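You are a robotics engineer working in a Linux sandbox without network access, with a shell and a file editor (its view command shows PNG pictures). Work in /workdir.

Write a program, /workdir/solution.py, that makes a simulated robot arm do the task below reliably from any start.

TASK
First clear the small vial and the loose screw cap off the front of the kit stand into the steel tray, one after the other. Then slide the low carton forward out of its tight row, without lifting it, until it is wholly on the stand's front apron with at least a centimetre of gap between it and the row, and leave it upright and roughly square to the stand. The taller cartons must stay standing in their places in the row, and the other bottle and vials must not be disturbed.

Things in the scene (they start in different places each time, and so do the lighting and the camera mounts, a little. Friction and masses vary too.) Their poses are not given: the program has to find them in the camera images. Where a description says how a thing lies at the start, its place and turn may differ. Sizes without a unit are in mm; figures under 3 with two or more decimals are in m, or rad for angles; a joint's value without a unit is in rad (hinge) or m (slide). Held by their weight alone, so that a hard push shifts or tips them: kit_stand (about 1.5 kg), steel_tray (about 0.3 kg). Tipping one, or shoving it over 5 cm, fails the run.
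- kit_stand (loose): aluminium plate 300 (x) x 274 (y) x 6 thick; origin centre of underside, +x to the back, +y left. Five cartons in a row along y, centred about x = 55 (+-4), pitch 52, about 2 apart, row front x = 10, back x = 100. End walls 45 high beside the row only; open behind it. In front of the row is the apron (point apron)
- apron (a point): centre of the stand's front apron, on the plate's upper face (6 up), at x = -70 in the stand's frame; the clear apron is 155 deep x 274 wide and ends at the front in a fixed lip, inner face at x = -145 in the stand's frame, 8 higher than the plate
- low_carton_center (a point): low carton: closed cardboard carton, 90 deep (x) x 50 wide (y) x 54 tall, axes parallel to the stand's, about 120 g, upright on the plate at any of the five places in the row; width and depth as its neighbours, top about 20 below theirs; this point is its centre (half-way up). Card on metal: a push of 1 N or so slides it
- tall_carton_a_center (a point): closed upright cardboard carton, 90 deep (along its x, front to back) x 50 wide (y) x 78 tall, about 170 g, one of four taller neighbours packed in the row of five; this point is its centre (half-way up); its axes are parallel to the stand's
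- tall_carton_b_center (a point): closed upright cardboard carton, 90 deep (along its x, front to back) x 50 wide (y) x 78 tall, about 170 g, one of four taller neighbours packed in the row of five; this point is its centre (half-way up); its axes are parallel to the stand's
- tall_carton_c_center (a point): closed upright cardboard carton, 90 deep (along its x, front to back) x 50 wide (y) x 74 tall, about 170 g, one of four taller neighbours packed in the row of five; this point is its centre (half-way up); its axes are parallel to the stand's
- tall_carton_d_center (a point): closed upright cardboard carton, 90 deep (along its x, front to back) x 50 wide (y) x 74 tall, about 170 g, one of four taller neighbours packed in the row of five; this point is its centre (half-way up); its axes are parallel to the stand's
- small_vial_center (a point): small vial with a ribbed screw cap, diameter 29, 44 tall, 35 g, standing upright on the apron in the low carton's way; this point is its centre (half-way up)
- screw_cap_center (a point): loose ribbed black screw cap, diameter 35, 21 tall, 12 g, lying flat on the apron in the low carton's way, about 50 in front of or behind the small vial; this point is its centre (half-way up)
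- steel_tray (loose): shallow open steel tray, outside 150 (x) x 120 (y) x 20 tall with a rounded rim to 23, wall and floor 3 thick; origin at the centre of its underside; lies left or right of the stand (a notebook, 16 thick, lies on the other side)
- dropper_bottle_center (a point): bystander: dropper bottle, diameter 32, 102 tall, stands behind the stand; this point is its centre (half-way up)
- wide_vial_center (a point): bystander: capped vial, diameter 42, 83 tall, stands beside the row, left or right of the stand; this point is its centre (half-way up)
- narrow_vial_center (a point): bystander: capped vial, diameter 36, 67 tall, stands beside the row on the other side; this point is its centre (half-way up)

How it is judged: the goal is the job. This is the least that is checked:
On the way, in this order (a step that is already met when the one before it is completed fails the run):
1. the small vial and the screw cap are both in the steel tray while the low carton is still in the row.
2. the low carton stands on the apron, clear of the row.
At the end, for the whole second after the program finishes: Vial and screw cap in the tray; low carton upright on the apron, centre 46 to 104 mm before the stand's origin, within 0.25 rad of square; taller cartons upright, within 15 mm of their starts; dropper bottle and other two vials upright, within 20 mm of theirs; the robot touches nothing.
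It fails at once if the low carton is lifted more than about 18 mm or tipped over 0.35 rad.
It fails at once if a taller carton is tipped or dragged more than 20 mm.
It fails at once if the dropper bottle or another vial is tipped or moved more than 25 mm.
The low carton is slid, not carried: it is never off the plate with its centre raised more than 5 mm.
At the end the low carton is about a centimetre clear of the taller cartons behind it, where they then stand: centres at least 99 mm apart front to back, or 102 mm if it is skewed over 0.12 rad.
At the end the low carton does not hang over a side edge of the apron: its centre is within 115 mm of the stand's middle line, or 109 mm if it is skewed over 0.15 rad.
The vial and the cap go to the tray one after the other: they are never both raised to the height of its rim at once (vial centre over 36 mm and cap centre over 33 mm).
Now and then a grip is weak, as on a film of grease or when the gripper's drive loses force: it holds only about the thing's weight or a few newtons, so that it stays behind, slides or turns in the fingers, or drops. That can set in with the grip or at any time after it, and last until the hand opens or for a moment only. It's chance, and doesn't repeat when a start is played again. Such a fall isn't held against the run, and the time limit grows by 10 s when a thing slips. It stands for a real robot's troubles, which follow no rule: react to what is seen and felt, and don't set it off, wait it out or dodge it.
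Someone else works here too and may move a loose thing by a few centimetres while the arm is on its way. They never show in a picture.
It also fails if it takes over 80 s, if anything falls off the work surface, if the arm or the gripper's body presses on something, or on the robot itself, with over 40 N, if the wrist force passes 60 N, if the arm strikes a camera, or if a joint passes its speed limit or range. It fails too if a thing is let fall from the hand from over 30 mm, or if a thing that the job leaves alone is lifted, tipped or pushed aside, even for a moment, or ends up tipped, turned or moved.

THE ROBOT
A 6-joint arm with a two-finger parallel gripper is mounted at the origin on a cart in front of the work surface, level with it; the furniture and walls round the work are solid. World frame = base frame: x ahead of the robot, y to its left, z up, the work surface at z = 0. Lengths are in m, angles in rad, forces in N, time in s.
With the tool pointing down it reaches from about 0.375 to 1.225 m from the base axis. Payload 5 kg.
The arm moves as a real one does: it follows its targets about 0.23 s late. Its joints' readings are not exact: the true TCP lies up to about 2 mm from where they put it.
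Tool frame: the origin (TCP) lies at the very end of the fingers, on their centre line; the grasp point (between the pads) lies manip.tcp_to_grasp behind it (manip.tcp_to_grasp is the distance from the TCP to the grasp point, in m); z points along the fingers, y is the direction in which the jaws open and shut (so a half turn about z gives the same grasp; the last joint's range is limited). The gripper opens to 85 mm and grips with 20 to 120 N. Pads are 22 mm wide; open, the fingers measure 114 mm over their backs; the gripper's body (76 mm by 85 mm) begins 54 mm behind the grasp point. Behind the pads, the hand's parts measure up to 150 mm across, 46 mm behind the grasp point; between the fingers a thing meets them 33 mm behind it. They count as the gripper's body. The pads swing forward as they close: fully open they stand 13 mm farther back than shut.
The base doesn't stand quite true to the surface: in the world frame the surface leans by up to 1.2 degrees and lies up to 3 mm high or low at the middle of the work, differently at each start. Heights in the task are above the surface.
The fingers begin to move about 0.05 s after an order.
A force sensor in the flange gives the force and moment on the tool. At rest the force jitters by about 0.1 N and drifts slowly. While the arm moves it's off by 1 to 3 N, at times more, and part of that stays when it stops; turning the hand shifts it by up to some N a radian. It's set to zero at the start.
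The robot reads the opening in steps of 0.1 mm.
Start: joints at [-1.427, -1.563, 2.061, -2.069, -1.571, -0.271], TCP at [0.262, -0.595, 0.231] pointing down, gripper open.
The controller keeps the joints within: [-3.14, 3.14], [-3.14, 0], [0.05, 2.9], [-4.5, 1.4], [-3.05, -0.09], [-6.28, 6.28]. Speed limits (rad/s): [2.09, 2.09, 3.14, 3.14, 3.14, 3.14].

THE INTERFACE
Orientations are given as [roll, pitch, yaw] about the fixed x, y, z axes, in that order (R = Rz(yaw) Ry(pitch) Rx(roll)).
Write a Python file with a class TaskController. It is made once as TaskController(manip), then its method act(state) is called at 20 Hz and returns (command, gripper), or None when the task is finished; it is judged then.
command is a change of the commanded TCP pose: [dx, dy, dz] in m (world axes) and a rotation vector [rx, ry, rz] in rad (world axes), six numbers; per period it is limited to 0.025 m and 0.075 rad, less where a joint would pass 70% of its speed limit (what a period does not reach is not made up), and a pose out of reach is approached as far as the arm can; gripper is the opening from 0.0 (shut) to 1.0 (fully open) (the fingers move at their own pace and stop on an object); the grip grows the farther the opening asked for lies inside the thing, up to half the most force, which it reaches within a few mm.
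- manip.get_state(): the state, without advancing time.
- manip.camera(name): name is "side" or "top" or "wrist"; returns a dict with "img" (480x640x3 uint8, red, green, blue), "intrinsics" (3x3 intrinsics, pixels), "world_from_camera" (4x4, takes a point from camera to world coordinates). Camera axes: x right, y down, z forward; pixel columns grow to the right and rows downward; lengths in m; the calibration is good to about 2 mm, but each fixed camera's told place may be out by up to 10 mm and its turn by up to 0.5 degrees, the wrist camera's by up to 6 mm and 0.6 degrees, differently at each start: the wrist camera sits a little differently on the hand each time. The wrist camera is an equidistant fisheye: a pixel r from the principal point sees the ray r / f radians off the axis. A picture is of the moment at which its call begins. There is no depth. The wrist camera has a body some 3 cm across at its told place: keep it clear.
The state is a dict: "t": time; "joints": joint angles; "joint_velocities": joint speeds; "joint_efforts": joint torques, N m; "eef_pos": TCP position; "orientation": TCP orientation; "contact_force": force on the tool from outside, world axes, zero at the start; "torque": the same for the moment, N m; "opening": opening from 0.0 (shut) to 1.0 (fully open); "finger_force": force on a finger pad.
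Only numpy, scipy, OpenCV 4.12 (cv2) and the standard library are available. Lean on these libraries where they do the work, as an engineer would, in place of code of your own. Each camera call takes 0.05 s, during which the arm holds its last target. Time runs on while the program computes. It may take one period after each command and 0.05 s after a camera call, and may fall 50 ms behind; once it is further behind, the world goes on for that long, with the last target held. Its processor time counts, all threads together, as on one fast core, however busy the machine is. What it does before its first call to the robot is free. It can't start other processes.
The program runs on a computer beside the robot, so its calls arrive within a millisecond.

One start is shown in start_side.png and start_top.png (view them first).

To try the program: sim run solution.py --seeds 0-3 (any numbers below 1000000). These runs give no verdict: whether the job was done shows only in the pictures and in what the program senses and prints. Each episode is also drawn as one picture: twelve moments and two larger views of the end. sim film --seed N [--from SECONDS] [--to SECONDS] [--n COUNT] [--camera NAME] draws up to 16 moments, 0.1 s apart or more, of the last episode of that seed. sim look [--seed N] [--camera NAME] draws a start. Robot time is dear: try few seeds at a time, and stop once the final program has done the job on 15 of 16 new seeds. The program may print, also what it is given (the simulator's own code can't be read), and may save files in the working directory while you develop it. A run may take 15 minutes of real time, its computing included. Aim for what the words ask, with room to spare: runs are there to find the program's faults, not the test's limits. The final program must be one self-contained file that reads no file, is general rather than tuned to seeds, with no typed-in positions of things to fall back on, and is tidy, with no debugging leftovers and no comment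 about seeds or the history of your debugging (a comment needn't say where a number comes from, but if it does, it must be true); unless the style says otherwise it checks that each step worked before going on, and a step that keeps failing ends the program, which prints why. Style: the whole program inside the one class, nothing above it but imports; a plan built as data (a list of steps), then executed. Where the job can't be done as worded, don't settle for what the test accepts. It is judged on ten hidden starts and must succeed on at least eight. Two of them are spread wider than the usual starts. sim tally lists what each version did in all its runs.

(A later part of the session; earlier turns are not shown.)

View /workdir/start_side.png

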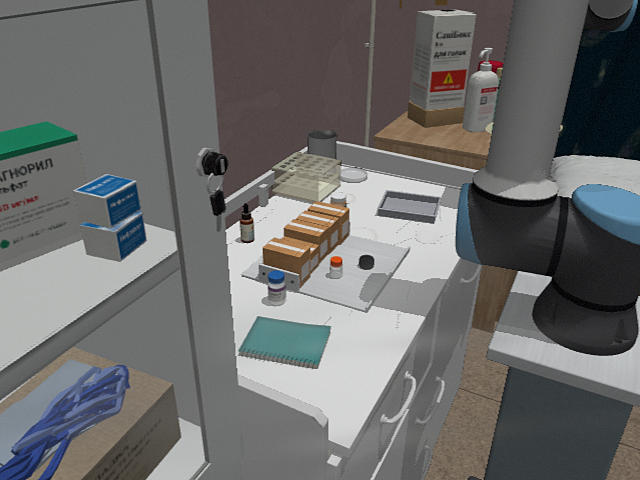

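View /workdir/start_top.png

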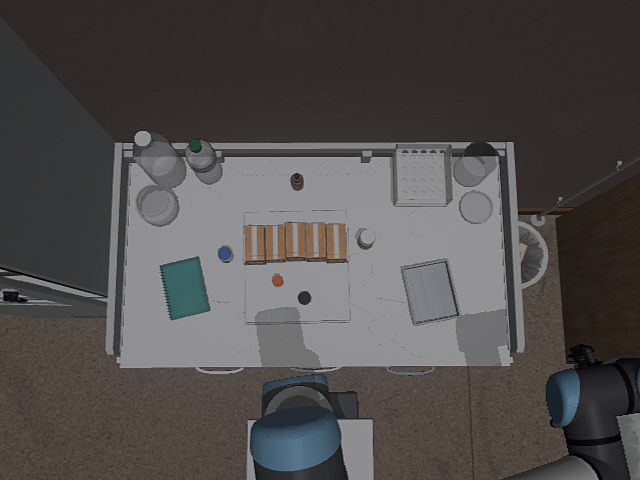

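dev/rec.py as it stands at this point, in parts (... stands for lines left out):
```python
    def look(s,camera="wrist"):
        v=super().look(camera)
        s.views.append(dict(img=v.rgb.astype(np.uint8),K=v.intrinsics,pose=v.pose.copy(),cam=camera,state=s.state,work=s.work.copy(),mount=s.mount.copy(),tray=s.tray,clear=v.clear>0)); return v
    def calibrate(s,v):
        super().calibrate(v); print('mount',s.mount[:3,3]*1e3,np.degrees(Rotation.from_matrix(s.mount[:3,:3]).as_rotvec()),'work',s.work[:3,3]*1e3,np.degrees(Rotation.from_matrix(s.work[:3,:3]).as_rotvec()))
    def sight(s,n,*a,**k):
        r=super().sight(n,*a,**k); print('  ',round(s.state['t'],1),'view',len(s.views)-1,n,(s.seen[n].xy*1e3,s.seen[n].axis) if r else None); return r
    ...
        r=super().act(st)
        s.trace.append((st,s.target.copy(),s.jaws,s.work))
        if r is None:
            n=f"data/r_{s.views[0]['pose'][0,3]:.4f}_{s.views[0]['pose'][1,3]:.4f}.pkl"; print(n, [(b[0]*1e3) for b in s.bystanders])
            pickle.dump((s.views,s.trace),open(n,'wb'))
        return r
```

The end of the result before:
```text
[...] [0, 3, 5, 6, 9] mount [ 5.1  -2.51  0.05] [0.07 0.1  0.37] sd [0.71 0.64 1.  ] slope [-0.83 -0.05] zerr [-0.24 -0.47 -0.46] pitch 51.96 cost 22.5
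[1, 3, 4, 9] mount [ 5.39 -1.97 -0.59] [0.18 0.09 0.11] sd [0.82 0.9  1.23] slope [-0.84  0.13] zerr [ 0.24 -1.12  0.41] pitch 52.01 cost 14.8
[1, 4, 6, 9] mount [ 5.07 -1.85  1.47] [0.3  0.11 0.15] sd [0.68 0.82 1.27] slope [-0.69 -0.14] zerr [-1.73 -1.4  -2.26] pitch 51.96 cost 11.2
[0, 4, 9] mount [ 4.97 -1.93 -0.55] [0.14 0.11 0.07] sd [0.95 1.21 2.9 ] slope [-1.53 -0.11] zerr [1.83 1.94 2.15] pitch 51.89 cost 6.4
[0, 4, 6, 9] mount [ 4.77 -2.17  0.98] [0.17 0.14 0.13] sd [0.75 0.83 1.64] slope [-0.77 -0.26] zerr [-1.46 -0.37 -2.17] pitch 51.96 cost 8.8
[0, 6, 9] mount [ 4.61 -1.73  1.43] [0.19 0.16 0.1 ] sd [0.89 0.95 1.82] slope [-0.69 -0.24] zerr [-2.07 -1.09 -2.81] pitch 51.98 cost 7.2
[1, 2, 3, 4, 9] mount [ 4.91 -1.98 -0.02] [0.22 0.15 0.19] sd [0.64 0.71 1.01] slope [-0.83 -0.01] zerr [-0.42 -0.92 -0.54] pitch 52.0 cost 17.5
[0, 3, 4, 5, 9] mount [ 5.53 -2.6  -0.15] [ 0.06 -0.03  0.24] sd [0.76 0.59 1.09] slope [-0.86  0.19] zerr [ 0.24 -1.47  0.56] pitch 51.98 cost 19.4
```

```bash
cd /workdir; cat > dev/off5.py <<'E'
import sys,glob,pickle,time,numpy as np,cv2
sys.path.insert(0,'.')
from solution import TaskController as TC
np.set_printoptions(precision=2,suppress=True,linewidth=200)
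class M:
    def get_state(s): return s.st
    def camera(s,n): return s.c
V,tr=pickle.load(open('data/r_0.3523_0.0037.pkl','rb')); m=M(); m.st=V[0]['state']
# wall: rays through base and top of the panel, wrist view 16
t=TC(m); v=V[16]; T=v['pose']@t.matrix((.005,-.0025,0),(0,0,0)); 
row=v['img'][100,500:640,0]; print(list(zip(range(500,640,3),row[::3].tolist())))
def ray(u,w):
    d=(np.array([u,w])-v['K'][:2,2])/v['K'][0,0]; th=np.linalg.norm(d); return T[:3,:3]@np.r_[d/th*np.sin(th),np.cos(th)]
print(T[:3,3],[(u,ray(u,100)) for u in (555,565,625,639)])
I=[]
for s in range(10,34):
    t=TC(m); im=cv2.imread(f'data/top_{s}.png')[...,::-1]; m.c=dict(img=im,intrinsics=V[0]['K'],world_from_camera=V[0]['pose'])
    ov=t.look('top'); t.work=t.find_row(ov,(.6,0),(.3,.5)); 
    sc=[]; mt=t.match_tray
    t.match_tray=lambda *a:(sc.append(mt(*a)),sc[-1])[1]
    t.tray=t.find_tray_anywhere(ov); out=[]
    hsv=cv2.cvtColor(cv2.blur(ov.rgb,(3,3)),cv2.COLOR_RGB2HSV)
    for n in t.THINGS:
        if t.sight(n,ov,(-.07,0),(.1,.16)):
            p=t.project(ov,np.r_[t.seen[n].xy,t.THINGS[n].mark+.008]).round().astype(int); out.append(hsv[p[1],p[0]])
        else: out.append(None)
    P=t.project(ov,np.array([(.055,y+d,.08) for y in t.ROW_Y for d in (-.015,.015)])).round().astype(int)
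    print(s,t.work[:2,3],t.tray,round(sc[0][1],2),out,'card',np.median(hsv[P[:,1],P[:,0]],axis=0))
    im=im[...,::-1].copy(); c=t.to_parent(t.tray,np.array([(1,1),(1,-1),(-1,-1),(-1,1)])*t.TRAY_HALF)
    cv2.polylines(im,[t.project(ov,np.c_[c,[.02]*4]).round().astype(np.int32)],True,(0,255,0))
    for xy,r,h in t.find_bystanders([ov]): cv2.circle(im,t.project(ov,np.r_[xy,h]).round().astype(int),2,(0,0,255),-1)
    I.append(im[105:385,85:565])
cv2.imwrite('m.png',np.vstack([np.hstack(I[k:k+4]) for k in range(0,24,4)]))
E
python3 dev/off5.py
```

View /workdir/m.png

```text
[(500, 192), (503, 193), (506, 192), (509, 194), (512, 193), (515, 192), (518, 193), (521, 193), (524, 192), (527, 192), (530, 193), (533, 192), (536, 191), (539, 191), (542, 191), (545, 191), (548, 191), (551, 191), (554, 193), (557, 105), (560, 179), (563, 164), (566, 98), (569, 98), (572, 97), (575, 98), (578, 98), (581, 96), (584, 95), (587, 95), (590, 95), (593, 96), (596, 93), (599, 92), (602, 93), (605, 94), (608, 92), (611, 92), (614, 94), (617, 92), (620, 103), (623, 178), (626, 178), (629, 178), (632, 178), (635, 179), (638, 179)]
[ 0.48 -0.36  0.24] [(555, array([ 0.07, -0.54, -0.84])), (565, array([ 0.07, -0.56, -0.82])), (625, array([ 0.08, -0.68, -0.73])), (639, array([ 0.08, -0.7 , -0.71]))]
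10 [0.53 0.04] [-0.21  0.33  0.03] 0.71 [array([ 11.7 ,   0.67, 163.78], dtype=float32), array([235.38,   0.03,  48.89], dtype=float32)] card [ 28.29   0.4  116.83]
11 [ 0.49 -0.06] [-0.1   0.31  0.31] 0.62 [array([ 15.66,   0.82, 149.67], dtype=float32), array([220.  ,   0.18,  14.56], dtype=float32)] card [ 30.27   0.46 126.89]
12 [0.53 0.03] [-0.08 -0.33 -0.1 ] 0.69 [array([ 18.16,   0.8 , 164.67], dtype=float32), array([217.24,   0.17,  18.56], dtype=float32)] card [ 30.42   0.45 130.89]
13 [ 0.52 -0.1 ] [-0.02  0.39  0.24] 0.6 [array([ 12.67,   0.68, 158.11], dtype=float32), array([205.71,   0.05,  44.  ], dtype=float32)] card [ 30.85   0.38 112.72]
14 [0.51 0.03] [0.03 0.31 0.03] 0.65 [array([ 15.25,   0.82, 160.33], dtype=float32), array([223.85,   0.17,  16.56], dtype=float32)] card [ 30.23   0.45 125.83]
15 [0.54 0.13] [-0.1   0.23 -0.1 ] 0.67 [array([ 18.3 ,   0.64, 162.  ], dtype=float32), array([240.  ,   0.01,  54.44], dtype=float32)] card [ 30.63   0.41 141.94]
16 [0.55 0.04] [-0.07 -0.38  0.31] 0.7 [array([ 19.25,   0.8 , 162.33], dtype=float32), array([221.82,   0.19,  19.44], dtype=float32)] card [ 34.43   0.47 151.17]
17 [ 0.54 -0.  ] [-0.14  0.39  0.1 ] 0.78 [array([ 13.69,   0.68, 138.44], dtype=float32), array([72.  ,  0.01, 40.11], dtype=float32)] card [ 31.68   0.42 101.67]
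18 [0.5 0. ] [-0.1   0.34 -0.03] 0.73 [array([ 15.26,   0.81, 152.67], dtype=float32), array([230.53,   0.14,  15.22], dtype=float32)] card [ 30.45   0.47 110.94]
19 [0.53 0.08] [ 0.03 -0.34  0.31] 0.69 [array([ 11.91,   0.67, 154.  ], dtype=float32), array([220.  ,   0.04,  42.56], dtype=float32)] card [ 31.85   0.39 110.  ]
20 [ 0.54 -0.02] [-0.11 -0.32  0.17] 0.61 [array([13.66,  0.73, 71.89], dtype=float32), array([231.43,   0.11,   6.89], dtype=float32)] card [ 33.04   0.44 107.61]
21 [0.49 0.09] [ 0.02 -0.43  0.17] 0.75 [array([ 12.87,   0.66, 162.44], dtype=float32), array([244.29,   0.03,  51.44], dtype=float32)] card [ 29.3    0.37 129.67]
22 [ 0.51 -0.06] [-0.12 -0.31 -0.17] 0.66 [array([ 19.75,   0.79, 166.11], dtype=float32), array([218.18,   0.11,  21.44], dtype=float32)] card [ 30.17   0.46 145.61]
23 [0.51 0.08] [-0.11  0.32  0.03] 0.67 [array([ 15.26,   0.84, 114.  ], dtype=float32), array([221.25,   0.14,  13.11], dtype=float32)] card [ 29.55   0.49 105.83]
24 [ 0.48 -0.13] [-0.02  0.48 -0.17] 0.68 [None, array([217.78,   0.12,  24.22], dtype=float32)] card [ 32.78   0.4  149.67]
25 [0.54 0.02] [-0.03 -0.33 -0.17] 0.66 [array([ 12.6 ,   0.68, 152.56], dtype=float32), array([228.  ,   0.03,  43.78], dtype=float32)] card [ 32.29   0.42 133.39]
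26 [0.52 0.06] [-0.1   0.3  -0.03] 0.79 [array([ 13.95,   0.72, 155.56], dtype=float32), array([232.5 ,   0.02,  36.  ], dtype=float32)] card [ 30.14   0.42 111.83]
27 [0.56 0.04] [-0.08  0.32 -0.03] 0.71 [array([ 16.26,   0.82, 151.78], dtype=float32), array([220.8 ,   0.18,  15.11], dtype=float32)] card [ 29.21   0.49 115.17]
28 [0.52 0.13] [-0.05 -0.44  0.38] 0.64 [array([ 16.5 ,   0.81, 162.56], dtype=float32), array([220.59,   0.22,  17.22], dtype=float32)] card [ 34.98   0.44 130.  ]
29 [0.51 0.03] [ 0.03 -0.38 -0.17] 0.69 [array([ 15.22,   0.82, 156.22], dtype=float32), array([225.  ,   0.16,  13.89], dtype=float32)] card [ 32.63   0.49 112.89]
30 [ 0.53 -0.06] [-0.1   0.42  0.17] 0.62 [array([ 14.29,   0.77, 140.33], dtype=float32), array([230.  ,   0.07,  30.33], dtype=float32)] card [ 33.41   0.42 102.39]
31 [0.54 0.01] [-0.1   0.38  0.03] 0.8 [array([ 19.43,   0.79, 166.44], dtype=float32), array([214.55,   0.2 ,  18.78], dtype=float32)] card [ 30.98   0.48 126.28]
32 [0.49 0.01] [-0.1   0.26  0.17] 0.61 [array([ 21.46,   0.78, 142.44], dtype=float32), array([217.5 ,   0.24,  18.89], dtype=float32)] card [ 33.52   0.44 143.33]
33 [0.49 0.07] [-0.16  0.26  0.24] 0.61 [array([ 17.72,   0.8 , 159.44], dtype=float32), array([226.15,   0.21,  20.22], dtype=float32)] card [ 30.71   0.43 143.28]
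```

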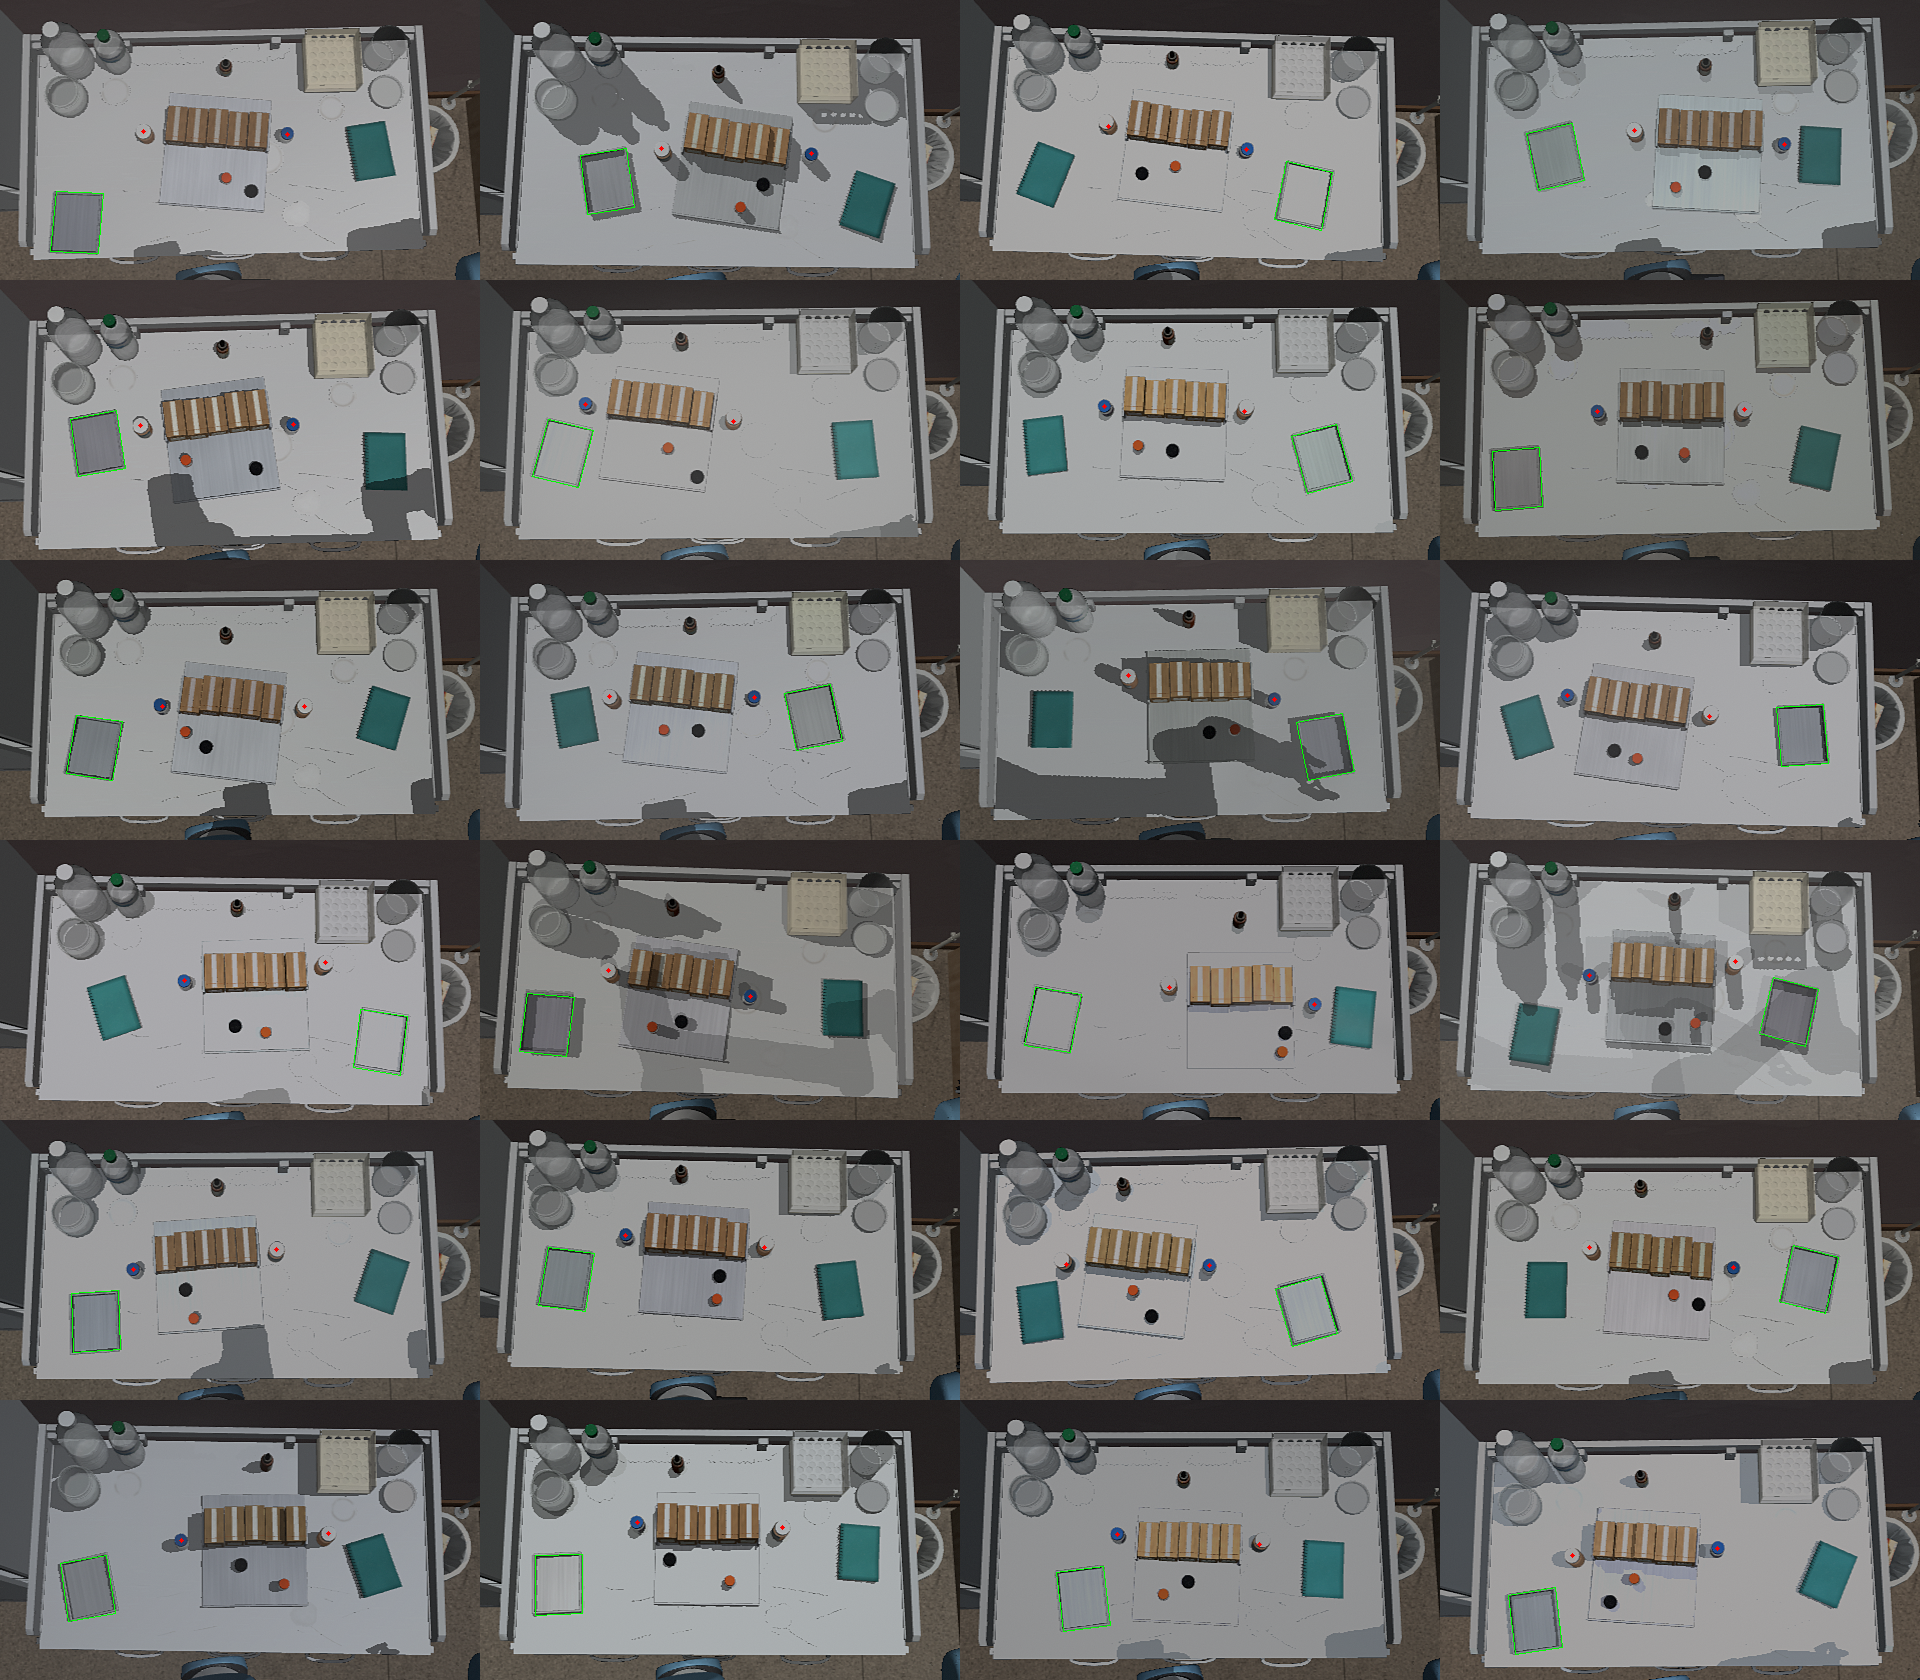

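```bash
cd /workdir; cat > dev/edit1.py <<'E'
import re
s=open('solution.py').read()
def method(name,new):
    global s
    m=re.search(r'^    def '+name+r'\(.*?(?=^    (def |@|# ---))',s,re.S|re.M); assert m,name
    s=s[:m.start()]+(new.strip('\n')+'\n\n' if new else '')+s[m.end():]
def rep(a,b):
    global s
    assert s.count(a)==1,a; s=s.replace(a,b)
rep("import cv2\n","import cv2\n"); rep("from types import","from itertools import permutations, product\nfrom types import")
rep("FINGER = 0.008                  # thickness of a finger at its tip","FINGER = 0.011                  # thickness of a finger where it meets the carton")
rep("        self.low = None ","        self.tape = None                        # length of the tape along a carton's top\n        self.low = None ")
rep('''    # mark: height of the middle of the coloured part; grip: height of the finger tips;
    # slot: preferred place along the tray.
    THINGS = {
        "vial": SimpleNamespace(width=0.029, height=0.044, mark=0.038, grip=0.022, slot=0.032),
        "cap": SimpleNamespace(width=0.035, height=0.021, mark=0.0105, grip=0.005, slot=-0.030),
    }''','''    # band: depth of the coloured part, from the top down; grip: height of the finger tips;
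    # slot: preferred place along the tray.
    THINGS = {
        "vial": SimpleNamespace(width=0.029, height=0.044, band=0.012, grip=0.022, slot=0.032),
        "cap": SimpleNamespace(width=0.035, height=0.021, band=0.021, grip=0.006, slot=-0.030),
    }

    # Camera place, hand yaw, and hand tilt about x and y. Turning and tilting the hand between
    # pictures is what reveals how the camera sits on it.
    SURVEY_VIEWS = (((0.055, -0.09, 0.38), -1.57, (0.28, 0.0)),
                    ((0.055, 0.09, 0.33), -0.20, (-0.42, 0.0)),
                    ((-0.040, 0.0, 0.31), 0.0, (0.0, -0.38)),
                    ((0.035, 0.0, 0.40), 0.0, (0.0, 0.0)))''')
method('survey','''
    def survey(self):
        """Find the stand, calibrate the wrist camera on the cartons, then find the rest."""
        self.work, self.mount = np.eye(4), np.eye(4)
        overview = self.look("top")
        self.work = rough = self.find_row(overview, (0.6, 0.0), (0.3, 0.5))
        views = []
        for camera, yaw, tilt in self.SURVEY_VIEWS:
            yield from self.move(self.viewpoint(camera, yaw, tilt), speed=0.45)
            views.append(self.look())
        self.work = self.work @ self.find_row(views[-1], (self.ROW_X, 0.0), (0.13, 0.22))
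        self.cartons = np.array([(self.ROW_X, y, 0.0) for y in self.ROW_Y])
        self.tops = np.full(5, self.PLATE + np.mean(self.CARTON_HEIGHTS))
        self.calibrate(views, height_doubt=0.02)
        self.rank_cartons()
        self.calibrate(views, height_doubt=0.0002)
        # The top camera's error is mostly a shift, which shows in where it put the stand.
        overview.pose[:3, 3] += self.work[:3, 3] - rough[:3, 3]
        self.tray = self.find_tray_anywhere(overview)
        self.bystanders = self.find_bystanders(views[1:] + [overview])
        for name, view in product(self.THINGS, (overview, views[0], views[-1])):
            self.sight(name, view, (-0.07, 0.0), (0.11, 0.18))
        self.say(f"the low carton is number {self.low + 1} from the right")
''')
method('transfer','''
    def transfer(self, name):
        """Move one thing into the tray and see that it is there."""
        if name not in self.seen:
            yield from self.search(name)
        if self.in_tray(name):
            return
        grasp = yield from self.pick(name)
        del self.seen[name]
        try:
            yield from self.place(name, grasp)
        except self.StepFailed:
            if self.is_holding(grasp):          # put it back where there is known to be room
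                yield from self.carry(grasp, *grasp.pose)
                yield from self.set_down(name, grasp, *grasp.pose, grasp.base)
            raise
        yield from self.search(name)
        if not self.in_tray(name):
            raise self.StepFailed("it is not in the tray")
''')
method('pick','''
    def pick(self, name):
        """Come down on a thing in stages, looking again at each, and grip it."""
        thing = self.THINGS[name]
        close = False
        for _ in range(8):
            grasp = self.choose_grasp(name)
            self.jaws = grasp.opening
            x, y, yaw = grasp.pose
            z = grasp.top + 0.020 if close else self.SAFE_Z
            yield from self.move(self.down(x, y, z, yaw), speed=0.15 if close else 0.35)
            if not self.sight(name, self.look(), (x, y), (0.08, 0.08)):
                del self.seen[name]
                raise self.StepFailed("it is not where it was seen")
            seen = self.seen[name]
            shift = np.linalg.norm(seen.xy - (x, y))
            if shift > (0.005 if close else 0.010) or (seen.axis is not None) != grasp.lying:
                self.say(f"the {name} is {shift * 1000:.0f} mm from where it was expected")
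                yield from self.rise()
                close = False
            elif close:
                break
            else:
                close = True
        else:
            raise self.StepFailed("it does not keep still")
        x, y = grasp.pose[:2] = seen.xy
        yield from self.move(self.down(x, y, z - 0.012, yaw), speed=0.10, settle=False)
        if (yield from self.move(self.down(x, y, grasp.z, yaw), speed=0.05, guard=6.0)):
            raise self.StepFailed("the fingers met something on the way down")
        yield from self.squeeze(thing.width)
        if self.opening() < thing.width - 0.008:        # a cap that stands on its edge
            yield from self.squeeze(thing.height)
        grasp.width = self.opening()
        if not max(self.jaws + 0.003, 0.016) < grasp.width < thing.width + 0.005:
            del self.seen[name]
            yield from self.set_jaws(grasp.opening)
            raise self.StepFailed(f"the jaws stopped at {grasp.width * 1000:.0f} mm")
        return grasp
''')
method('place','''
    def place(self, name, grasp):
        """Carry the gripped thing to the tray, look where that is now, and set the thing down."""
        x, y, yaw = grasp.pose
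        yield from self.move(self.down(x, y, self.CARRY_Z, yaw), speed=0.12, holding=grasp,
                             settle=False)
        for _ in range(4):
            yaw = self.choose_slot(name, grasp)[2]
            lookout = self.to_parent((*self.tray[:2], yaw), (-0.015, 0))
            yield from self.carry(grasp, *lookout, yaw)
            shift = self.track_tray(self.look())
            if shift < 0.015:
                break
            self.say(f"the tray is {shift * 1000:.0f} mm from where it was expected")
        else:
            raise self.StepFailed("the tray does not keep still")
        slot = self.choose_slot(name, grasp)
        yield from self.move(self.down(*slot[:2], self.CARRY_Z, slot[2]), speed=0.15, holding=grasp)
        yield from self.set_down(name, grasp, *slot, self.TRAY_WALL)

    def carry(self, grasp, x, y, yaw):
        """Carry low and slowly, round the tall things, so that a slip does little harm."""
        route = [self.down(*xy, self.CARRY_Z, yaw) for xy in self.choose_route((x, y))]
        yield from self.move(*route, speed=0.18, holding=grasp)

    def set_down(self, name, grasp, x, y, yaw, level):
        """Lower and release; the last stretch is felt, as the thing may have slid in the grip."""
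        z = level + grasp.z - grasp.base + 0.002
        slide = min(grasp.top - grasp.z - 0.004, 0.018)
        yield from self.move(self.down(x, y, z + slide, yaw), speed=0.09, holding=grasp, settle=False)
        yield from self.move(self.down(x, y, z, yaw), speed=0.011, holding=grasp, guard=4.0)
        yield from self.set_jaws(grasp.width + 0.012)
'''.replace("self, name, grasp, x, y, yaw, level","self, grasp, x, y, yaw, level"))
s=s.replace("self.set_down(name, grasp,","self.set_down(grasp,")
method('let_go','')
method('search','''
    def search(self, name):
        """Look for a thing: under the hand first, then from higher up, along the way to the tray."""
        self.jaws = max(self.jaws, self.THINGS[name].width + 0.010)
        yield from self.rise()
        here = self.where()[:2]
        if self.sight(name, self.look(), here, (0.09, 0.09)):
            return
        self.jaws = self.STROKE
        apron = self.to_parent(self.stand, (-0.07, 0.0))
        for xy in (here, apron, (apron + self.tray[:2]) / 2, self.tray[:2]):
            yield from self.move(self.viewpoint((*xy, 0.40), -1.57))
            if self.sight(name, self.look(), xy, (0.22, 0.22)):
                return
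        raise self.StepFailed(f"the {name} is nowhere to be seen")
''')
method('slide_carton','''
    def slide_carton(self):
        """Push the low carton out from behind with the shut fingers, and square it if need be."""
        self.jaws = 0.0
        found = yield from self.inspect_cartons()
        if not found.out:
            yield from self.push_carton(found)
            found = yield from self.inspect_cartons()
        if found.out and not found.tidy:
            yield from self.square_carton()
            found = yield from self.inspect_cartons()
        report = (f"the low carton is at x {found.x * 1000:.0f} mm, y {found.y * 1000:.0f} mm, skew "
                  f"{found.skew:.2f} rad, {found.gap * 1000:.0f} mm clear of its neighbours, "
                  f"which moved {found.drift * 1000:.0f} mm")
        if not (found.out and found.tidy):
            raise self.StepFailed(report)
        self.say(report)
''')
rep('''    def push_carton(self):
        x, y, _ = self.low_carton_on_stand()
''','''    def push_carton(self, found):
        x, y = found.x, found.y
''')
rep('''        jammed = yield from self.move(self.down(*end, z, yaw), speed=0.05, guard=9.0)
        if jammed:
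''','''        if (yield from self.move(self.down(*end, z, yaw), speed=0.05, guard=9.0)):
''')
rep("speed=0.06)\n        yield from self.rise()","speed=0.06, settle=False)\n        yield from self.rise()")
method('inspect_cartons','''
    def inspect_cartons(self):
        """Look down on the low carton and its neighbours; report how it lies on the stand."""
        lane = self.ROW_Y[self.low]
        x = self.to_local(self.stand, self.cartons[self.low, :2])[0]
        spot = self.to_parent(self.stand, ((x + self.ROW_X) / 2 - 0.015, lane))
        yield from self.move(self.viewpoint((*spot, 0.33), self.stand[2] - np.pi / 2))
        neighbours, drift = self.track_cartons(self.look())
        x, y = self.to_local(self.stand, self.cartons[self.low, :2])
        skew = self.cartons[self.low, 2] - self.stand[2]
        depth, width = np.array(self.CARTON_HALF) + abs(skew) * np.array(self.CARTON_HALF[::-1])
        row_front = self.to_local(self.stand, self.cartons[neighbours, :2])[:, 0].min() - self.CARTON_HALF[0]
        gap = row_front - (x + depth)
        tidy = abs(skew) < 0.09 and abs(y) + width < self.PLATE_HALF[1] and x - depth > self.LIP_X
        return SimpleNamespace(x=x, y=y, skew=skew, gap=gap, drift=drift, out=gap > 0.018, tidy=tidy)
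''')
method('low_carton_on_stand',''); method('lies_square','')
rep("    ROW_X = 0.055\n","    LIP_X = -0.145\n    ROW_X = 0.055\n")
rep("CARTON_HEIGHTS = np.array([0.054, 0.074, 0.074, 0.078, 0.078])","CARTON_HEIGHTS = (0.054, 0.074, 0.074, 0.078, 0.078)")
rep("np.array(self.TRAY_HALF) - 0.008","np.array(self.TRAY_HALF) - 0.010")
method('obstacles','''
    def obstacles(self, ignore=None, above=0.0):
        """Upright rounded boxes: (planar pose, half length, half width, rounding, height)."""
        def on(frame, x, y):
            return (*self.to_parent(frame, (x, y)), frame[2])

        length, width = np.array(self.TRAY_HALF) - self.TRAY_WALL / 2
        boxes = [(self.stand, *self.PLATE_HALF, 0, self.PLATE),
                 (on(self.stand, self.ROW_X, 0), 0.049, self.PLATE_HALF[1], 0, self.tops.max()),
                 (on(self.stand, self.LIP_X - 0.003, 0), 0.003, self.PLATE_HALF[1], 0, self.PLATE + 0.008)]
        for sign in (-1, 1):
            boxes.append((on(self.tray, sign * length, 0), 0, width, 0.003, self.TRAY_RIM))
            boxes.append((on(self.tray, 0, sign * width), length, 0, 0.003, self.TRAY_RIM))
        # The work surface's raised side may run close by the tray, away from the stand.
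        beyond = self.tray[1] + np.sign(self.tray[1]) * (width + 0.025)
        boxes.append(((self.tray[0], beyond, self.tray[2]), 0.10, 0, 0.005, 0.065))
        boxes += [((*xy, 0), 0, 0, *self.BYSTANDERS[0]) for xy in self.bystanders]
        for name, seen in self.seen.items():
            if name != ignore:
                lying = seen.axis is not None
                boxes.append(((*seen.xy, seen.axis if lying else 0), 0.024 * lying, 0,
                              self.THINGS[name].width / 2, seen.top))
        return [box for box in boxes if box[-1] > above]
''')
rep('''    def clearance(self, points, ignore):''','''    def clearance(self, points, obstacles):''')
rep("in self.obstacles(ignore):","in obstacles:")
rep("def roomiest(self, poses, costs, shape, z, ignore):","def roomiest(self, poses, costs, shape, z, obstacles):")
rep("self.clearance(points, ignore)","self.clearance(points, obstacles)")
method('choose_grasp','''
    def choose_grasp(self, name):
        """The roomiest grasp; a narrower opening and a higher grip are used only when cramped."""
        thing, seen = self.THINGS[name], self.seen[name]
        lying = seen.axis is not None
        yaws = self.hand_yaw(np.array([seen.axis]) if lying else np.radians(np.arange(0, 180, 10)))
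        poses = np.column_stack([np.tile(seen.xy, (len(yaws), 1)), yaws])
        obstacles = self.obstacles(ignore=name, above=seen.base)
        options = []
        for spare, higher in ((0.026, 0.0), (0.016, 0.0), (0.016, 0.003), (0.010, 0.006)):
            z = seen.base + (0.006 if lying else thing.grip) + higher
            opening = thing.width + spare
            pose, room = self.roomiest(poses, 0.002 * np.abs(yaws), self.hand_points(opening), z, obstacles)
            options.append(SimpleNamespace(pose=pose.copy(), z=z, opening=opening, room=room,
                                           base=seen.base, top=seen.top, lying=lying))
            if room > 0.006:
                break
        grasp = max(options, key=lambda option: option.room)
        if grasp.room < 0:
            del self.seen[name]
            raise self.StepFailed("there is no room for the fingers round it")
        return grasp
''')
rep("length = thing.mark if grasp.lying else thing.width / 2","length = thing.height - thing.band / 2 if grasp.lying else thing.width / 2")
rep("self.roomiest(poses, costs, shape, z, name)[0]","self.roomiest(poses, costs, shape, z, self.obstacles())[0]")
rep('''        room = np.full(paths.shape[:2], np.inf)
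        for pose, length, width, rounding, height in self.obstacles(None):
            if height > self.CARRY_Z - 0.010:
                out = np.abs(self.to_local(pose, paths[..., :2])) - (length, width)
                room = np.minimum(room, np.linalg.norm(np.maximum(out, 0), axis=-1) - rounding)
''','''        room = self.clearance(paths, self.obstacles(above=self.CARRY_Z))
''')
rep('''            jaw = self.state["opening"] * self.STROKE / 2
''','''            jaw = self.opening() / 2
''')
rep('''            if self.state["finger_force"] < 1.0:
                view.clear[row - 12:row + 70, left + 6:right - 6] = 1
            else:
                view.clear[row - 50:, left - 10:right + 10] = 0''','''            if self.opening() < self.jaws + 0.003:
                view.clear[row - 12:row + 70, left + 6:right - 6] = 1
            else:                               # a held thing sticks out beyond the tips
                view.clear[row - 50:, left - 10:right + 10] = 0''')
rep("(saturation > 0.33)","(saturation > 0.26)")
method('calibrate','''
    def calibrate(self, views, height_doubt):
        """Bundle adjustment of the camera's mount, the work frame and the cartons, on their tapes."""
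        sightings = []
        for view in views:
            tapes = [self.find_tape(view, carton, top) for carton, top in zip(self.cartons, self.tops)]
            found = [i for i, tape in enumerate(tapes) if tape is not None]
            if len(found) >= 2:
                sightings.append((view, found, self.project(view, np.array([tapes[i] for i in found]))))
        counts = [sum(i in found for _, found, _ in sightings) for i in range(5)]
        if len(sightings) < 3 or min(counts) < 2:
            raise self.StepFailed("the cartons show in too few pictures")

        # Unknowns: mount (6), frame (6), tape length, each carton's x, y, yaw and top, and for
        # each picture the arm's own small error (6).
        def unpack(values):
            return values[:6], values[6:12], values[12], values[13:33].reshape(4, 5), values[33:].reshape(-1, 6)

        def errors(values):
            mount, frame, tape, (x, y, yaw, top), slips = unpack(values)
            middles = np.column_stack([x, y, top])
            half = tape / 2 * np.column_stack([np.cos(yaw), np.sin(yaw), 0 * yaw])
            ends = self.transform(self.matrix(frame[:3], frame[3:]),
                                  np.stack([middles - half, middles + half], axis=1))
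            misses = [self.project(view, ends[found], self.matrix(*np.split(mount + slip, 2))) - pixels
                      for (view, found, pixels), slip in zip(sightings, slips)]
            return np.r_[np.concatenate(misses).ravel() / 0.25,
                         mount / np.repeat((0.003, 0.005), 3), frame[3:5] / 0.02,
                         (slips / np.repeat((0.0006, 0.001), 3)).ravel(),
                         (x.mean() - self.ROW_X) / 0.0001, (y - self.ROW_Y) / 0.0002, yaw / 0.003,
                         (top - self.tops) / height_doubt]

        guess = np.r_[np.zeros(12), 2 * self.CARTON_HALF[0], self.cartons.T.ravel(), self.tops,
                      np.zeros(6 * len(sightings))]
        fit = least_squares(errors, guess, loss="soft_l1", f_scale=2.0, x_scale=0.003, ftol=1e-3)
        if np.median(np.abs(fit.fun)) > 2.0:
            raise self.StepFailed("the pictures of the cartons do not agree")
        mount, frame, self.tape, cartons, _ = unpack(fit.x)
        self.mount = self.matrix(mount[:3], mount[3:])
        self.work = self.work @ self.matrix(frame[:3], frame[3:])
        self.cartons, self.tops = cartons[:3].T.copy(), cartons[3]

    def rank_cartons(self):
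        """Give each carton its known height: only the true order leaves their bottoms in line."""
        orders = self.PLATE + np.array(sorted(set(permutations(self.CARTON_HEIGHTS))))
        lines, misfits = np.polyfit(self.ROW_Y, (self.tops - orders).T, 1, full=True)[:2]
        best = np.argmin(misfits)
        if np.sqrt(misfits[best] / 5) > 0.003:
            raise self.StepFailed("the cartons' heights do not come out as they should")
        slope, rise = lines[:, best]
        self.work = self.work @ self.matrix((0, slope * self.tops.mean(), rise), (slope, 0, 0))
        self.tops = orders[best]
        self.low = int(np.argmin(self.tops))
''')
rep('''    @staticmethod
    def tape_pose(tape):
        along = tape[1] - tape[0]
        return np.array([*tape.mean(axis=0)[:2], np.arctan2(along[1], along[0])])

''','''    def find_carton(self, view, index, guess):
        """Planar pose of a carton near guess, or None. One of another height has the wrong size."""
        tape = self.find_tape(view, guess, self.tops[index], slack=0.035)
        if tape is None:
            return None
        along = tape[1] - tape[0]
        if abs(np.linalg.norm(along) - self.tape) > 0.0035:
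            return None
        return np.array([*tape.mean(axis=0)[:2], np.arctan2(along[1], along[0])])

''')
method('track_cartons','''
    def track_cartons(self, view):
        """Measure the low carton and its neighbours afresh; the stand goes with the neighbours.

        Returns the neighbours that were seen and how far they have moved.
        """
        lane = self.ROW_Y[self.low]
        for aside, turn, x in product((0.0, 0.025, -0.025), (0.0, 0.25, -0.25),
                                      (self.ROW_X, self.GOAL_X, -0.03, 0.01)):
            guess = (*self.to_parent(self.stand, (x, lane + aside)), self.stand[2] + turn)
            low = self.find_carton(view, self.low, guess)
            if low is not None:
                break
        else:
            raise self.StepFailed("the low carton is not to be seen in its lane")
        self.cartons[self.low] = low
        aside = self.to_local(self.stand, low[:2])[1] - lane if x == self.ROW_X else 0.0
        found = {i: self.find_carton(view, i, self.cartons[i] + (0, aside, 0))
                 for i in (self.low - 1, self.low + 1) if 0 <= i < 5}
        neighbours = [i for i, pose in found.items() if pose is not None]
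        if not neighbours:
            raise self.StepFailed("the low carton's neighbours are not to be seen")
        before, now = self.cartons[neighbours], np.array([found[i] for i in neighbours])
        drift = np.linalg.norm((now - before)[:, :2], axis=1)
        if drift.min() > 0.008:
            before, after = before.mean(axis=0), now.mean(axis=0)
            self.stand = np.array([*self.to_parent(after, self.to_local(before, self.stand[:2])),
                                   self.stand[2] + after[2] - before[2]])
        self.cartons[neighbours] = now
        return neighbours, drift.max()
''')
method('edge_field','''
    def edge_field(self, views, centre, half, z, step):
        """Direction of the edges on a level rectangle, strong or faint alike, as a doubled angle.

        Its channels are that angle's cosine and sine, and whether the place is seen at all.
        """
        field = 0
        for view in views:
            patch, clear, place = self.rectify(view, np.log(view.rgb + 25), (*centre, 0), half, z, step)
            dx, dy = (cv2.Sobel(patch, cv2.CV_32F, *order, scale=1 / 8) for order in ((1, 0), (0, 1)))
            power = (dx * dx + dy * dy).mean(axis=2) + 0.02 ** 2
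            channels = np.dstack([(dx * dx - dy * dy).mean(axis=2), (2 * dx * dy).mean(axis=2), power])
            field = field + channels * (cv2.erode(np.uint8(clear), self.disc(5)) / power)[..., None]
        return cv2.GaussianBlur(np.float32(field / len(views)), (0, 0), 0.8), place
''')
method('match_outline','''
    def match_outline(self, field, outline, yaw, step):
        """How well the visible part of an outline of (x, y, normal's angle) fits at each pixel."""
        pixels = np.round(self.to_parent((0, 0, yaw), outline[:, :2]) / step).astype(int)
        reach = np.abs(pixels).max()
        doubled = 2 * (outline[:, 2] + yaw)
        sums = []
        for channel, weights in enumerate((np.cos(doubled), np.sin(doubled), 1.0)):
            kernel = np.zeros((2 * reach + 1,) * 2, np.float32)
            np.add.at(kernel, (pixels[:, 1] + reach, pixels[:, 0] + reach), weights / len(outline))
            sums.append(cv2.filter2D(field[..., channel], -1, kernel, borderType=cv2.BORDER_CONSTANT))
        return (sums[0] + sums[1]) / (sums[2] + 0.15)
''')
rep('''            view, (-0.04, side * 0.38), (0.30, 0.27), np.radians(np.arange(-90, 90, 4)),
            lambda xy: (np.abs(xy[..., 0] + 0.04) < 0.21) & (np.abs(xy[..., 1]) > 0.20))
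        if score < 0.25:''','''            view, (-0.07, side * 0.38), (0.33, 0.29), np.radians(np.arange(-88, 90, 4)),
            lambda xy: np.all(np.abs(xy - (-0.07, side * 0.38)) < (0.24, 0.21), axis=-1))
        if score < 0.30:''')
rep("if score < 0.10:","if score < 0.30:")
rep('''by the circle of its cap: (place, radius, height)."""''','''by the circle of its cap."""''')
rep("(0.04, side * 0.205), (0.12, 0.065), height, step)","(0.04, side * 0.20), (0.12, 0.06), height, step)")
rep("matches.append((score, (place(pixel), radius, height)))","matches.append((score, place(pixel)))")
method('sight','''
    def sight(self, name, view, centre, half):
        """Look for the vial's orange top or the black cap near centre, and note it if found."""
        thing, step = self.THINGS[name], 0.001
        middle = thing.height - thing.band / 2
        z = self.level_at(centre) + middle
        rgb, clear, place = self.rectify(view, view.rgb, (*centre, 0), half, z, step)
        hue, saturation, value = cv2.split(cv2.cvtColor(cv2.blur(rgb, (3, 3)), cv2.COLOR_RGB2HSV))
        if name == "vial":
            masks = [((hue < most) | (hue > 350)) & (saturation > least) & (value > 35)
                     for most, least in ((22, 0.42), (25, 0.52), (29, 0.62))]
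        else:
            masks = [(value < most) & (saturation * value < 22) for most in range(28, 113, 12)]
        hidden = cv2.dilate(np.uint8(~clear), self.disc(3))
        camera = self.camera_pose(view)[:3, 3]
        found = []
        for mask in masks:
            mask = cv2.morphologyEx(np.uint8(mask & clear), cv2.MORPH_CLOSE, self.disc(3))
            mask = cv2.morphologyEx(mask, cv2.MORPH_OPEN, self.disc(7))
            for contour in cv2.findContours(mask, cv2.RETR_EXTERNAL, cv2.CHAIN_APPROX_NONE)[0]:
                short, long = step * (np.sort(cv2.minAreaRect(contour)[1]) + 1)
                if (hidden[contour[:, 0, 1], contour[:, 0, 0]].any()
                        or not 0.7 * thing.band < short < 1.3 * thing.width
                        or not 0.7 * thing.width < long < 1.6 * thing.width):
                    continue
                blob = cv2.drawContours(np.zeros_like(mask), [contour], 0, 1, cv2.FILLED)
                moments = cv2.moments(blob)
                area = moments["m00"] * step ** 2
                xy = place((moments["m10"] / moments["m00"], moments["m01"] / moments["m00"]))
                x, y = self.to_local(self.stand, xy)
                if area < 0.66 * short * long or (x > 0.01 and abs(y) < 0.14) or x > 0.15:
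                    continue                    # ragged, or the row, or the dropper bottle
                sight_line = (xy - camera[:2]) / (camera[2] - z)
                full = thing.width * (np.pi / 4 * thing.width + thing.band * np.linalg.norm(sight_line))
                misfit = abs(area / full - 1)
                seen = SimpleNamespace(base=self.level_at(xy), axis=None)
                seen.top, height = seen.base + thing.height, seen.base + middle
                if name == "vial" and view.wrist and short < 0.8 * thing.width:
                    across = np.arctan2(2 * moments["mu11"], moments["mu20"] - moments["mu02"]) / 2
                    seen.axis = across + np.pi / 2      # it lies on its side
                    seen.top, height = seen.base + thing.width, seen.base + thing.width / 2
                elif misfit > 0.4:
                    continue
                if name == "cap":
                    shade = cv2.mean(value, blob)[0]
                    around = np.median(value[cv2.dilate(blob, self.disc(11)) > blob])
                    if shade > 0.72 * around:
                        continue
                    misfit += shade / 200
                seen.xy = camera[:2] + sight_line * (camera[2] - height)
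                found.append((misfit + np.linalg.norm(seen.xy - centre), seen))
        if found:
            self.seen[name] = min(found, key=lambda match: match[0])[1]
        return bool(found)
''')
method('down','''
    def down(self, x, y, z, yaw, tilt=(0.0, 0.0)):
        """World pose of the hand pointing down at a place, or tilted from that about x and y."""
        turn = Rotation.from_euler("xy", tilt) * Rotation.from_euler("xz", (np.pi, yaw))
        return self.work @ self.matrix((x, y, z), turn.as_rotvec())
''')
rep("def viewpoint(self, camera, yaw, tilt=0.0):","def viewpoint(self, camera, yaw, tilt=(0.0, 0.0)):")
method('move','''
    def move(self, *poses, speed=0.30, guard=None, holding=None, settle=True):
        """Move smoothly through the poses' positions to the last pose.

        Returns True if a force over guard stopped it; fails if the grasp holding is lost.
        """
        points = np.array([pose[:3, 3] for pose in (self.target, *poses)])
        marks = np.r_[0, np.cumsum(np.linalg.norm(np.diff(points, axis=0), axis=1) + 1e-9)]
        heading = (points[-1] - points[0]) / marks[-1]
        first = Rotation.from_matrix(self.target[:3, :3])
        turn = (Rotation.from_matrix(poses[-1][:3, :3]) * first.inv()).as_rotvec()
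        cruise = int(np.ceil(max(marks[-1] / speed, np.linalg.norm(turn) / 1.2) / self.PERIOD))
        ramp = 3 if speed < 0.1 else 6
        progress = np.cumsum(np.convolve(np.ones(cruise), np.ones(ramp))) / (cruise * ramp)
        resting = np.array(self.state["contact_force"])
        for tick in range(len(progress) + 30 * settle):
            part = progress[min(tick, len(progress) - 1)]
            position = [np.interp(part * marks[-1], marks, axis) for axis in points.T]
            yield self.step_to(self.matrix(position, (Rotation.from_rotvec(part * turn) * first).as_rotvec()))
            if holding and not self.is_holding(holding):
                raise self.StepFailed("it slipped out of the fingers")
            if guard and (resting - self.state["contact_force"]) @ heading > guard:
                yield from self.recoil()
                return True
            if tick >= len(progress) and self.has_arrived():
                return False
        if settle:
            self.target = self.tool_pose()
            raise self.StepFailed("the arm did not get where it was sent")
        return False
''')
method('halt','''
    def recoil(self):
        """Draw the target back behind the hand, by half as much as it had run ahead."""
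        back = 1.5 * (self.state["eef_pos"] - self.target[:3, 3])
        yield self.step_to(self.matrix(back * min(1.0, 0.024 / np.linalg.norm(back)), (0, 0, 0)) @ self.target)
        for _ in range(6):
            yield np.zeros(6)
''')
method('is_open_to','''
    def opening(self):
        return self.state["opening"] * self.STROKE

    def is_holding(self, grasp):
        return self.opening() > max(grasp.width - 0.005, self.jaws + 0.001)

    def squeeze(self, width):
        """Close on a thing of that width, gently over the last few millimetres."""
        for inside in (-0.004, -0.004, -0.002, 0.0, 0.002, 0.004, 0.007):
            self.jaws = width - inside
            yield np.zeros(6)
        yield from self.set_jaws(width - 0.010)
''')
open('solution.py','w').write(s)
E
python3 dev/edit1.py; sed -i 's/def calibrate(s,v):/def calibrate(s,v,**k):/; s/super().calibrate(v);/super().calibrate(v,**k); print(s.tops*1e3,s.tape,end=" ");/; s/(b\[0\]\*1e3) for/(b*1e3) for/' dev/rec.py
cat solution.py dev/rec.py > dev/run.py; sim run dev/run.py --seeds 1,2,4
```

```text
seed 1: ran (44.45 s, 1.45 s of it while the program computed)
  peaks (forces smoothed over 0.04 s; joint_speed as a share of its limit): {'wrist_N': 10.22, 'joint_speed': 0.52}
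  printed:
    [58.  82.8 79.6 84.5 81.3] 0.08642965174838901 mount [ 3.9 -1.9 -0.6] [0.2 0.3 0.6] work [527.1  35.9   1.8] [-0.7  0.7  7.6]
    [60.1 84.  79.9 84.  80.1] 0.08635881266533267 mount [ 4.4 -2.  -0.9] [0.1 0.2 0.6] work [526.9  36.7   1.7] [-0.   0.7  7.6]
       tray [-126.  -352.  -139.6] 0.68
       6.9 view 4 vial (array([-96. ,  -2.2]), None)
       6.9 view 4 vial (array([-99.8,  -0.4]), None)
       6.9 view 4 vial (array([-98.7,  -0.9]), None)
       6.9 view 4 cap (array([-49.5, -42. ]), None)
       6.9 view 4 cap (array([-52.5, -41.1]), None)
       6.9 view 4 cap (array([-51.5, -41. ]), None)
    [  6.9 s] the low carton is number 1 from the right
    [  6.9 s] done: survey the scene
       grasp [-98.7  -0.9   0. ] 0.028 0.055 room 0.0188
       9.4 view 5 vial (array([-99.6,  -0.8]), None)
       grasp [-99.6  -0.8   0. ] 0.028 0.055 room 0.0197
       10.3 view 6 vial (array([-99.9,  -0.7]), None)
       slot [32. -0.] 0.0 width 0.0267
       tray [-128.  -356.  -139.6] 0.66
       slot [32. -0.] 0.0 width 0.0267
       20.3 view 8 vial (array([ -96.4, -360.7]), None)
    [ 20.3 s] done: put the vial in the tray
       grasp [-51.5 -41.    0. ] 0.012 0.061 room 0.0175
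       22.1 view 9 cap (array([-53.6, -41.2]), None)
       grasp [-53.6 -41.2   0. ] 0.012 0.061 room 0.0196
       23.1 view 10 cap (array([-54. , -41.2]), None)
       slot [-32.   8.] 0.0 width 0.032
       tray [-128.  -352.  -174.5] 0.66
       28.3 view 11 vial (array([ -96.4, -360.7]), None)
       slot [-32.   8.] -0.0 width 0.032
       32.5 view 12 cap (array([-157.6, -338.3]), None)
    [ 32.5 s] done: put the cap in the tray
    [ 43.1 s] the low carton is at x -74 mm, y -104 mm, skew -0.01 rad, 38 mm clear of its neighbours, which moved 0 mm
    [ 43.1 s] done: slide the low carton out
    data/r_0.3523_0.0037.pkl [array([  59.5, -189.5]), array([ 53.5, 179. ])]
seed 2: ran (46.41 s, 1.36 s of it while the program computed)
  peaks (forces smoothed over 0.04 s; joint_speed as a share of its limit): {'wrist_N': 11.63, 'joint_speed': 0.52}; upsets: ['steel_tray was moved 19 mm at 14.2 s']
  printed:
    [59.6 83.8 79.6 83.7 79.9] 0.08667804457657258 mount [ 0.3 -3.5 -2.8] [ 0.1 -0.1  0.1] work [559.5  78.9   1.5] [ 0.7 -0.3 -7.1]
    [60.  84.  80.  84.1 80. ] 0.08664608973917298 mount [ 0.8 -3.5 -2.8] [ 0.1 -0.2 -0. ] work [559.7  79.1   1.1] [ 0.8 -0.4 -7. ]
       tray [  32.  -434.   279.3] 0.56
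       7.0 view 4 vial (array([-67.5, -93.2]), None)
       7.0 view 4 vial (array([-69.8, -92.6]), None)
       7.0 view 4 vial (array([-68.3, -92.3]), None)
       7.0 view 4 cap (array([-108.4,  -29.8]), None)
       7.0 view 4 cap (array([-109.4,  -31.2]), None)
       7.0 view 4 cap (array([-109. ,  -28.7]), None)
    [  7.0 s] the low carton is number 1 from the right
    [  7.0 s] done: survey the scene
       grasp [-68.3 -92.3   0. ] 0.028 0.055 room 0.022
       9.4 view 5 vial (array([-69.6, -92.8]), None)
       grasp [-69.6 -92.8   0. ] 0.028 0.055 room 0.0214
       10.3 view 6 vial (array([-70. , -92.8]), None)
       slot [32.  0.] 0.0 width 0.0267
       tray [  52.  -434.   314.2] 0.68
    [ 15.6 s] the tray is 20 mm from where it was expected
       slot [32. -0.] -0.0 width 0.0267
       tray [  52.  -434.   314.2] 0.65
       slot [32. -0.] -0.0 width 0.0267
       21.2 view 9 vial (array([  82.3, -424.1]), None)
    [ 21.2 s] done: put the vial in the tray
       grasp [-109.   -28.7    0. ] 0.012 0.061 room 0.025
       23.3 view 10 cap (array([-110.4,  -29.1]), None)
       grasp [-110.4  -29.1    0. ] 0.012 0.061 room 0.0236
       24.4 view 11 cap (array([-111.3,  -28.8]), None)
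       slot [-32.   8.] -0.0 width 0.032
       tray [  52.  -434.   314.2] 0.65
       30.1 view 12 vial (array([  82. , -424.2]), None)
       slot [-32.   8.] -0.0 width 0.032
       34.3 view 13 cap (array([  19.9, -437.2]), None)
    [ 34.3 s] done: put the cap in the tray
    [ 45.1 s] the low carton is at x -75 mm, y -104 mm, skew -0.01 rad, 38 mm clear of its neighbours, which moved 0 mm
    [ 45.1 s] done: slide the low carton out
    data/r_0.3098_-0.0302.pkl [array([  32.5, -183.5]), array([ 16., 179.])]
seed 4: ran (45.86 s, 1.31 s of it while the program computed)
  peaks (forces smoothed over 0.04 s; joint_speed as a share of its limit): {'wrist_N': 11.7, 'joint_speed': 0.5}
  printed:
    [83.1 79.6 59.9 84.  80.1] 0.08653062137521086 mount [ 1.   2.4 -4.3] [0.2 0.1 0.5] work [540.9  18.6   4. ] [-0.3  0.5 -7. ]
    [84.  79.9 60.1 84.  80. ] 0.08671837441755714 mount [ 1.4  2.9 -4.5] [0.3 0.1 0.4] work [540.8  18.7   3.8] [-0.2  0.5 -6.9]
       tray [-116.  -426.    69.8] 0.65
       6.8 view 4 vial (array([-80.3, -89.9]), None)
       6.8 view 4 vial (array([-81.5, -90.9]), None)
       6.8 view 4 vial (array([-80.5, -90.5]), None)
       6.8 view 4 cap (array([-65.3,  34.4]), None)
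       6.8 view 4 cap (array([-67.5,  34.3]), None)
       6.8 view 4 cap (array([-66.4,  34.4]), None)
    [  6.8 s] the low carton is number 3 from the right
    [  6.8 s] done: survey the scene
       grasp [-80.5 -90.5   0. ] 0.028 0.055 room 0.0464
       9.2 view 5 vial (array([-82. , -90.9]), None)
       grasp [-82.  -90.9   0. ] 0.028 0.055 room 0.0477
       10.1 view 6 vial (array([-82.5, -90.9]), None)
       slot [32. -0.] 0.0 width 0.0267
       tray [-114.  -432.   104.7] 0.67
       slot [32. -0.] -0.0 width 0.0267
       20.1 view 8 vial (array([ -82.4, -428.7]), None)
    [ 20.1 s] done: put the vial in the tray
       grasp [-66.4  34.4   0. ] 0.012 0.061 room 0.0324
       22.2 view 9 cap (array([-68.3,  34.4]), None)
       grasp [-68.3  34.4   0. ] 0.012 0.061 room 0.0343
       23.3 view 10 cap (array([-69.2,  34.2]), None)
       slot [-32.   8.] -0.0 width 0.032
       tray [-114.  -432.   104.7] 0.66
       29.2 view 11 vial (array([ -82.4, -428.5]), None)
       slot [-32.   8.] -0.0 width 0.032
       33.5 view 12 cap (array([-145.4, -427.8]), None)
    [ 33.5 s] done: put the cap in the tray
    [ 44.5 s] the low carton is at x -74 mm, y -1 mm, skew -0.00 rad, 36 mm clear of its neighbours, which moved 0 mm
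    [ 44.5 s] done: slide the low carton out
    data/r_0.3476_0.0052.pkl [array([   2.5, -182. ]), array([ 65.5, 186.5])]
seed 1 drawn, picture: /workdir/pics/film_14_1.png
seed 2 drawn, picture: /workdir/pics/film_14_2.png
seed 4 drawn, picture: /workdir/pics/film_14_4.png
3 run
```

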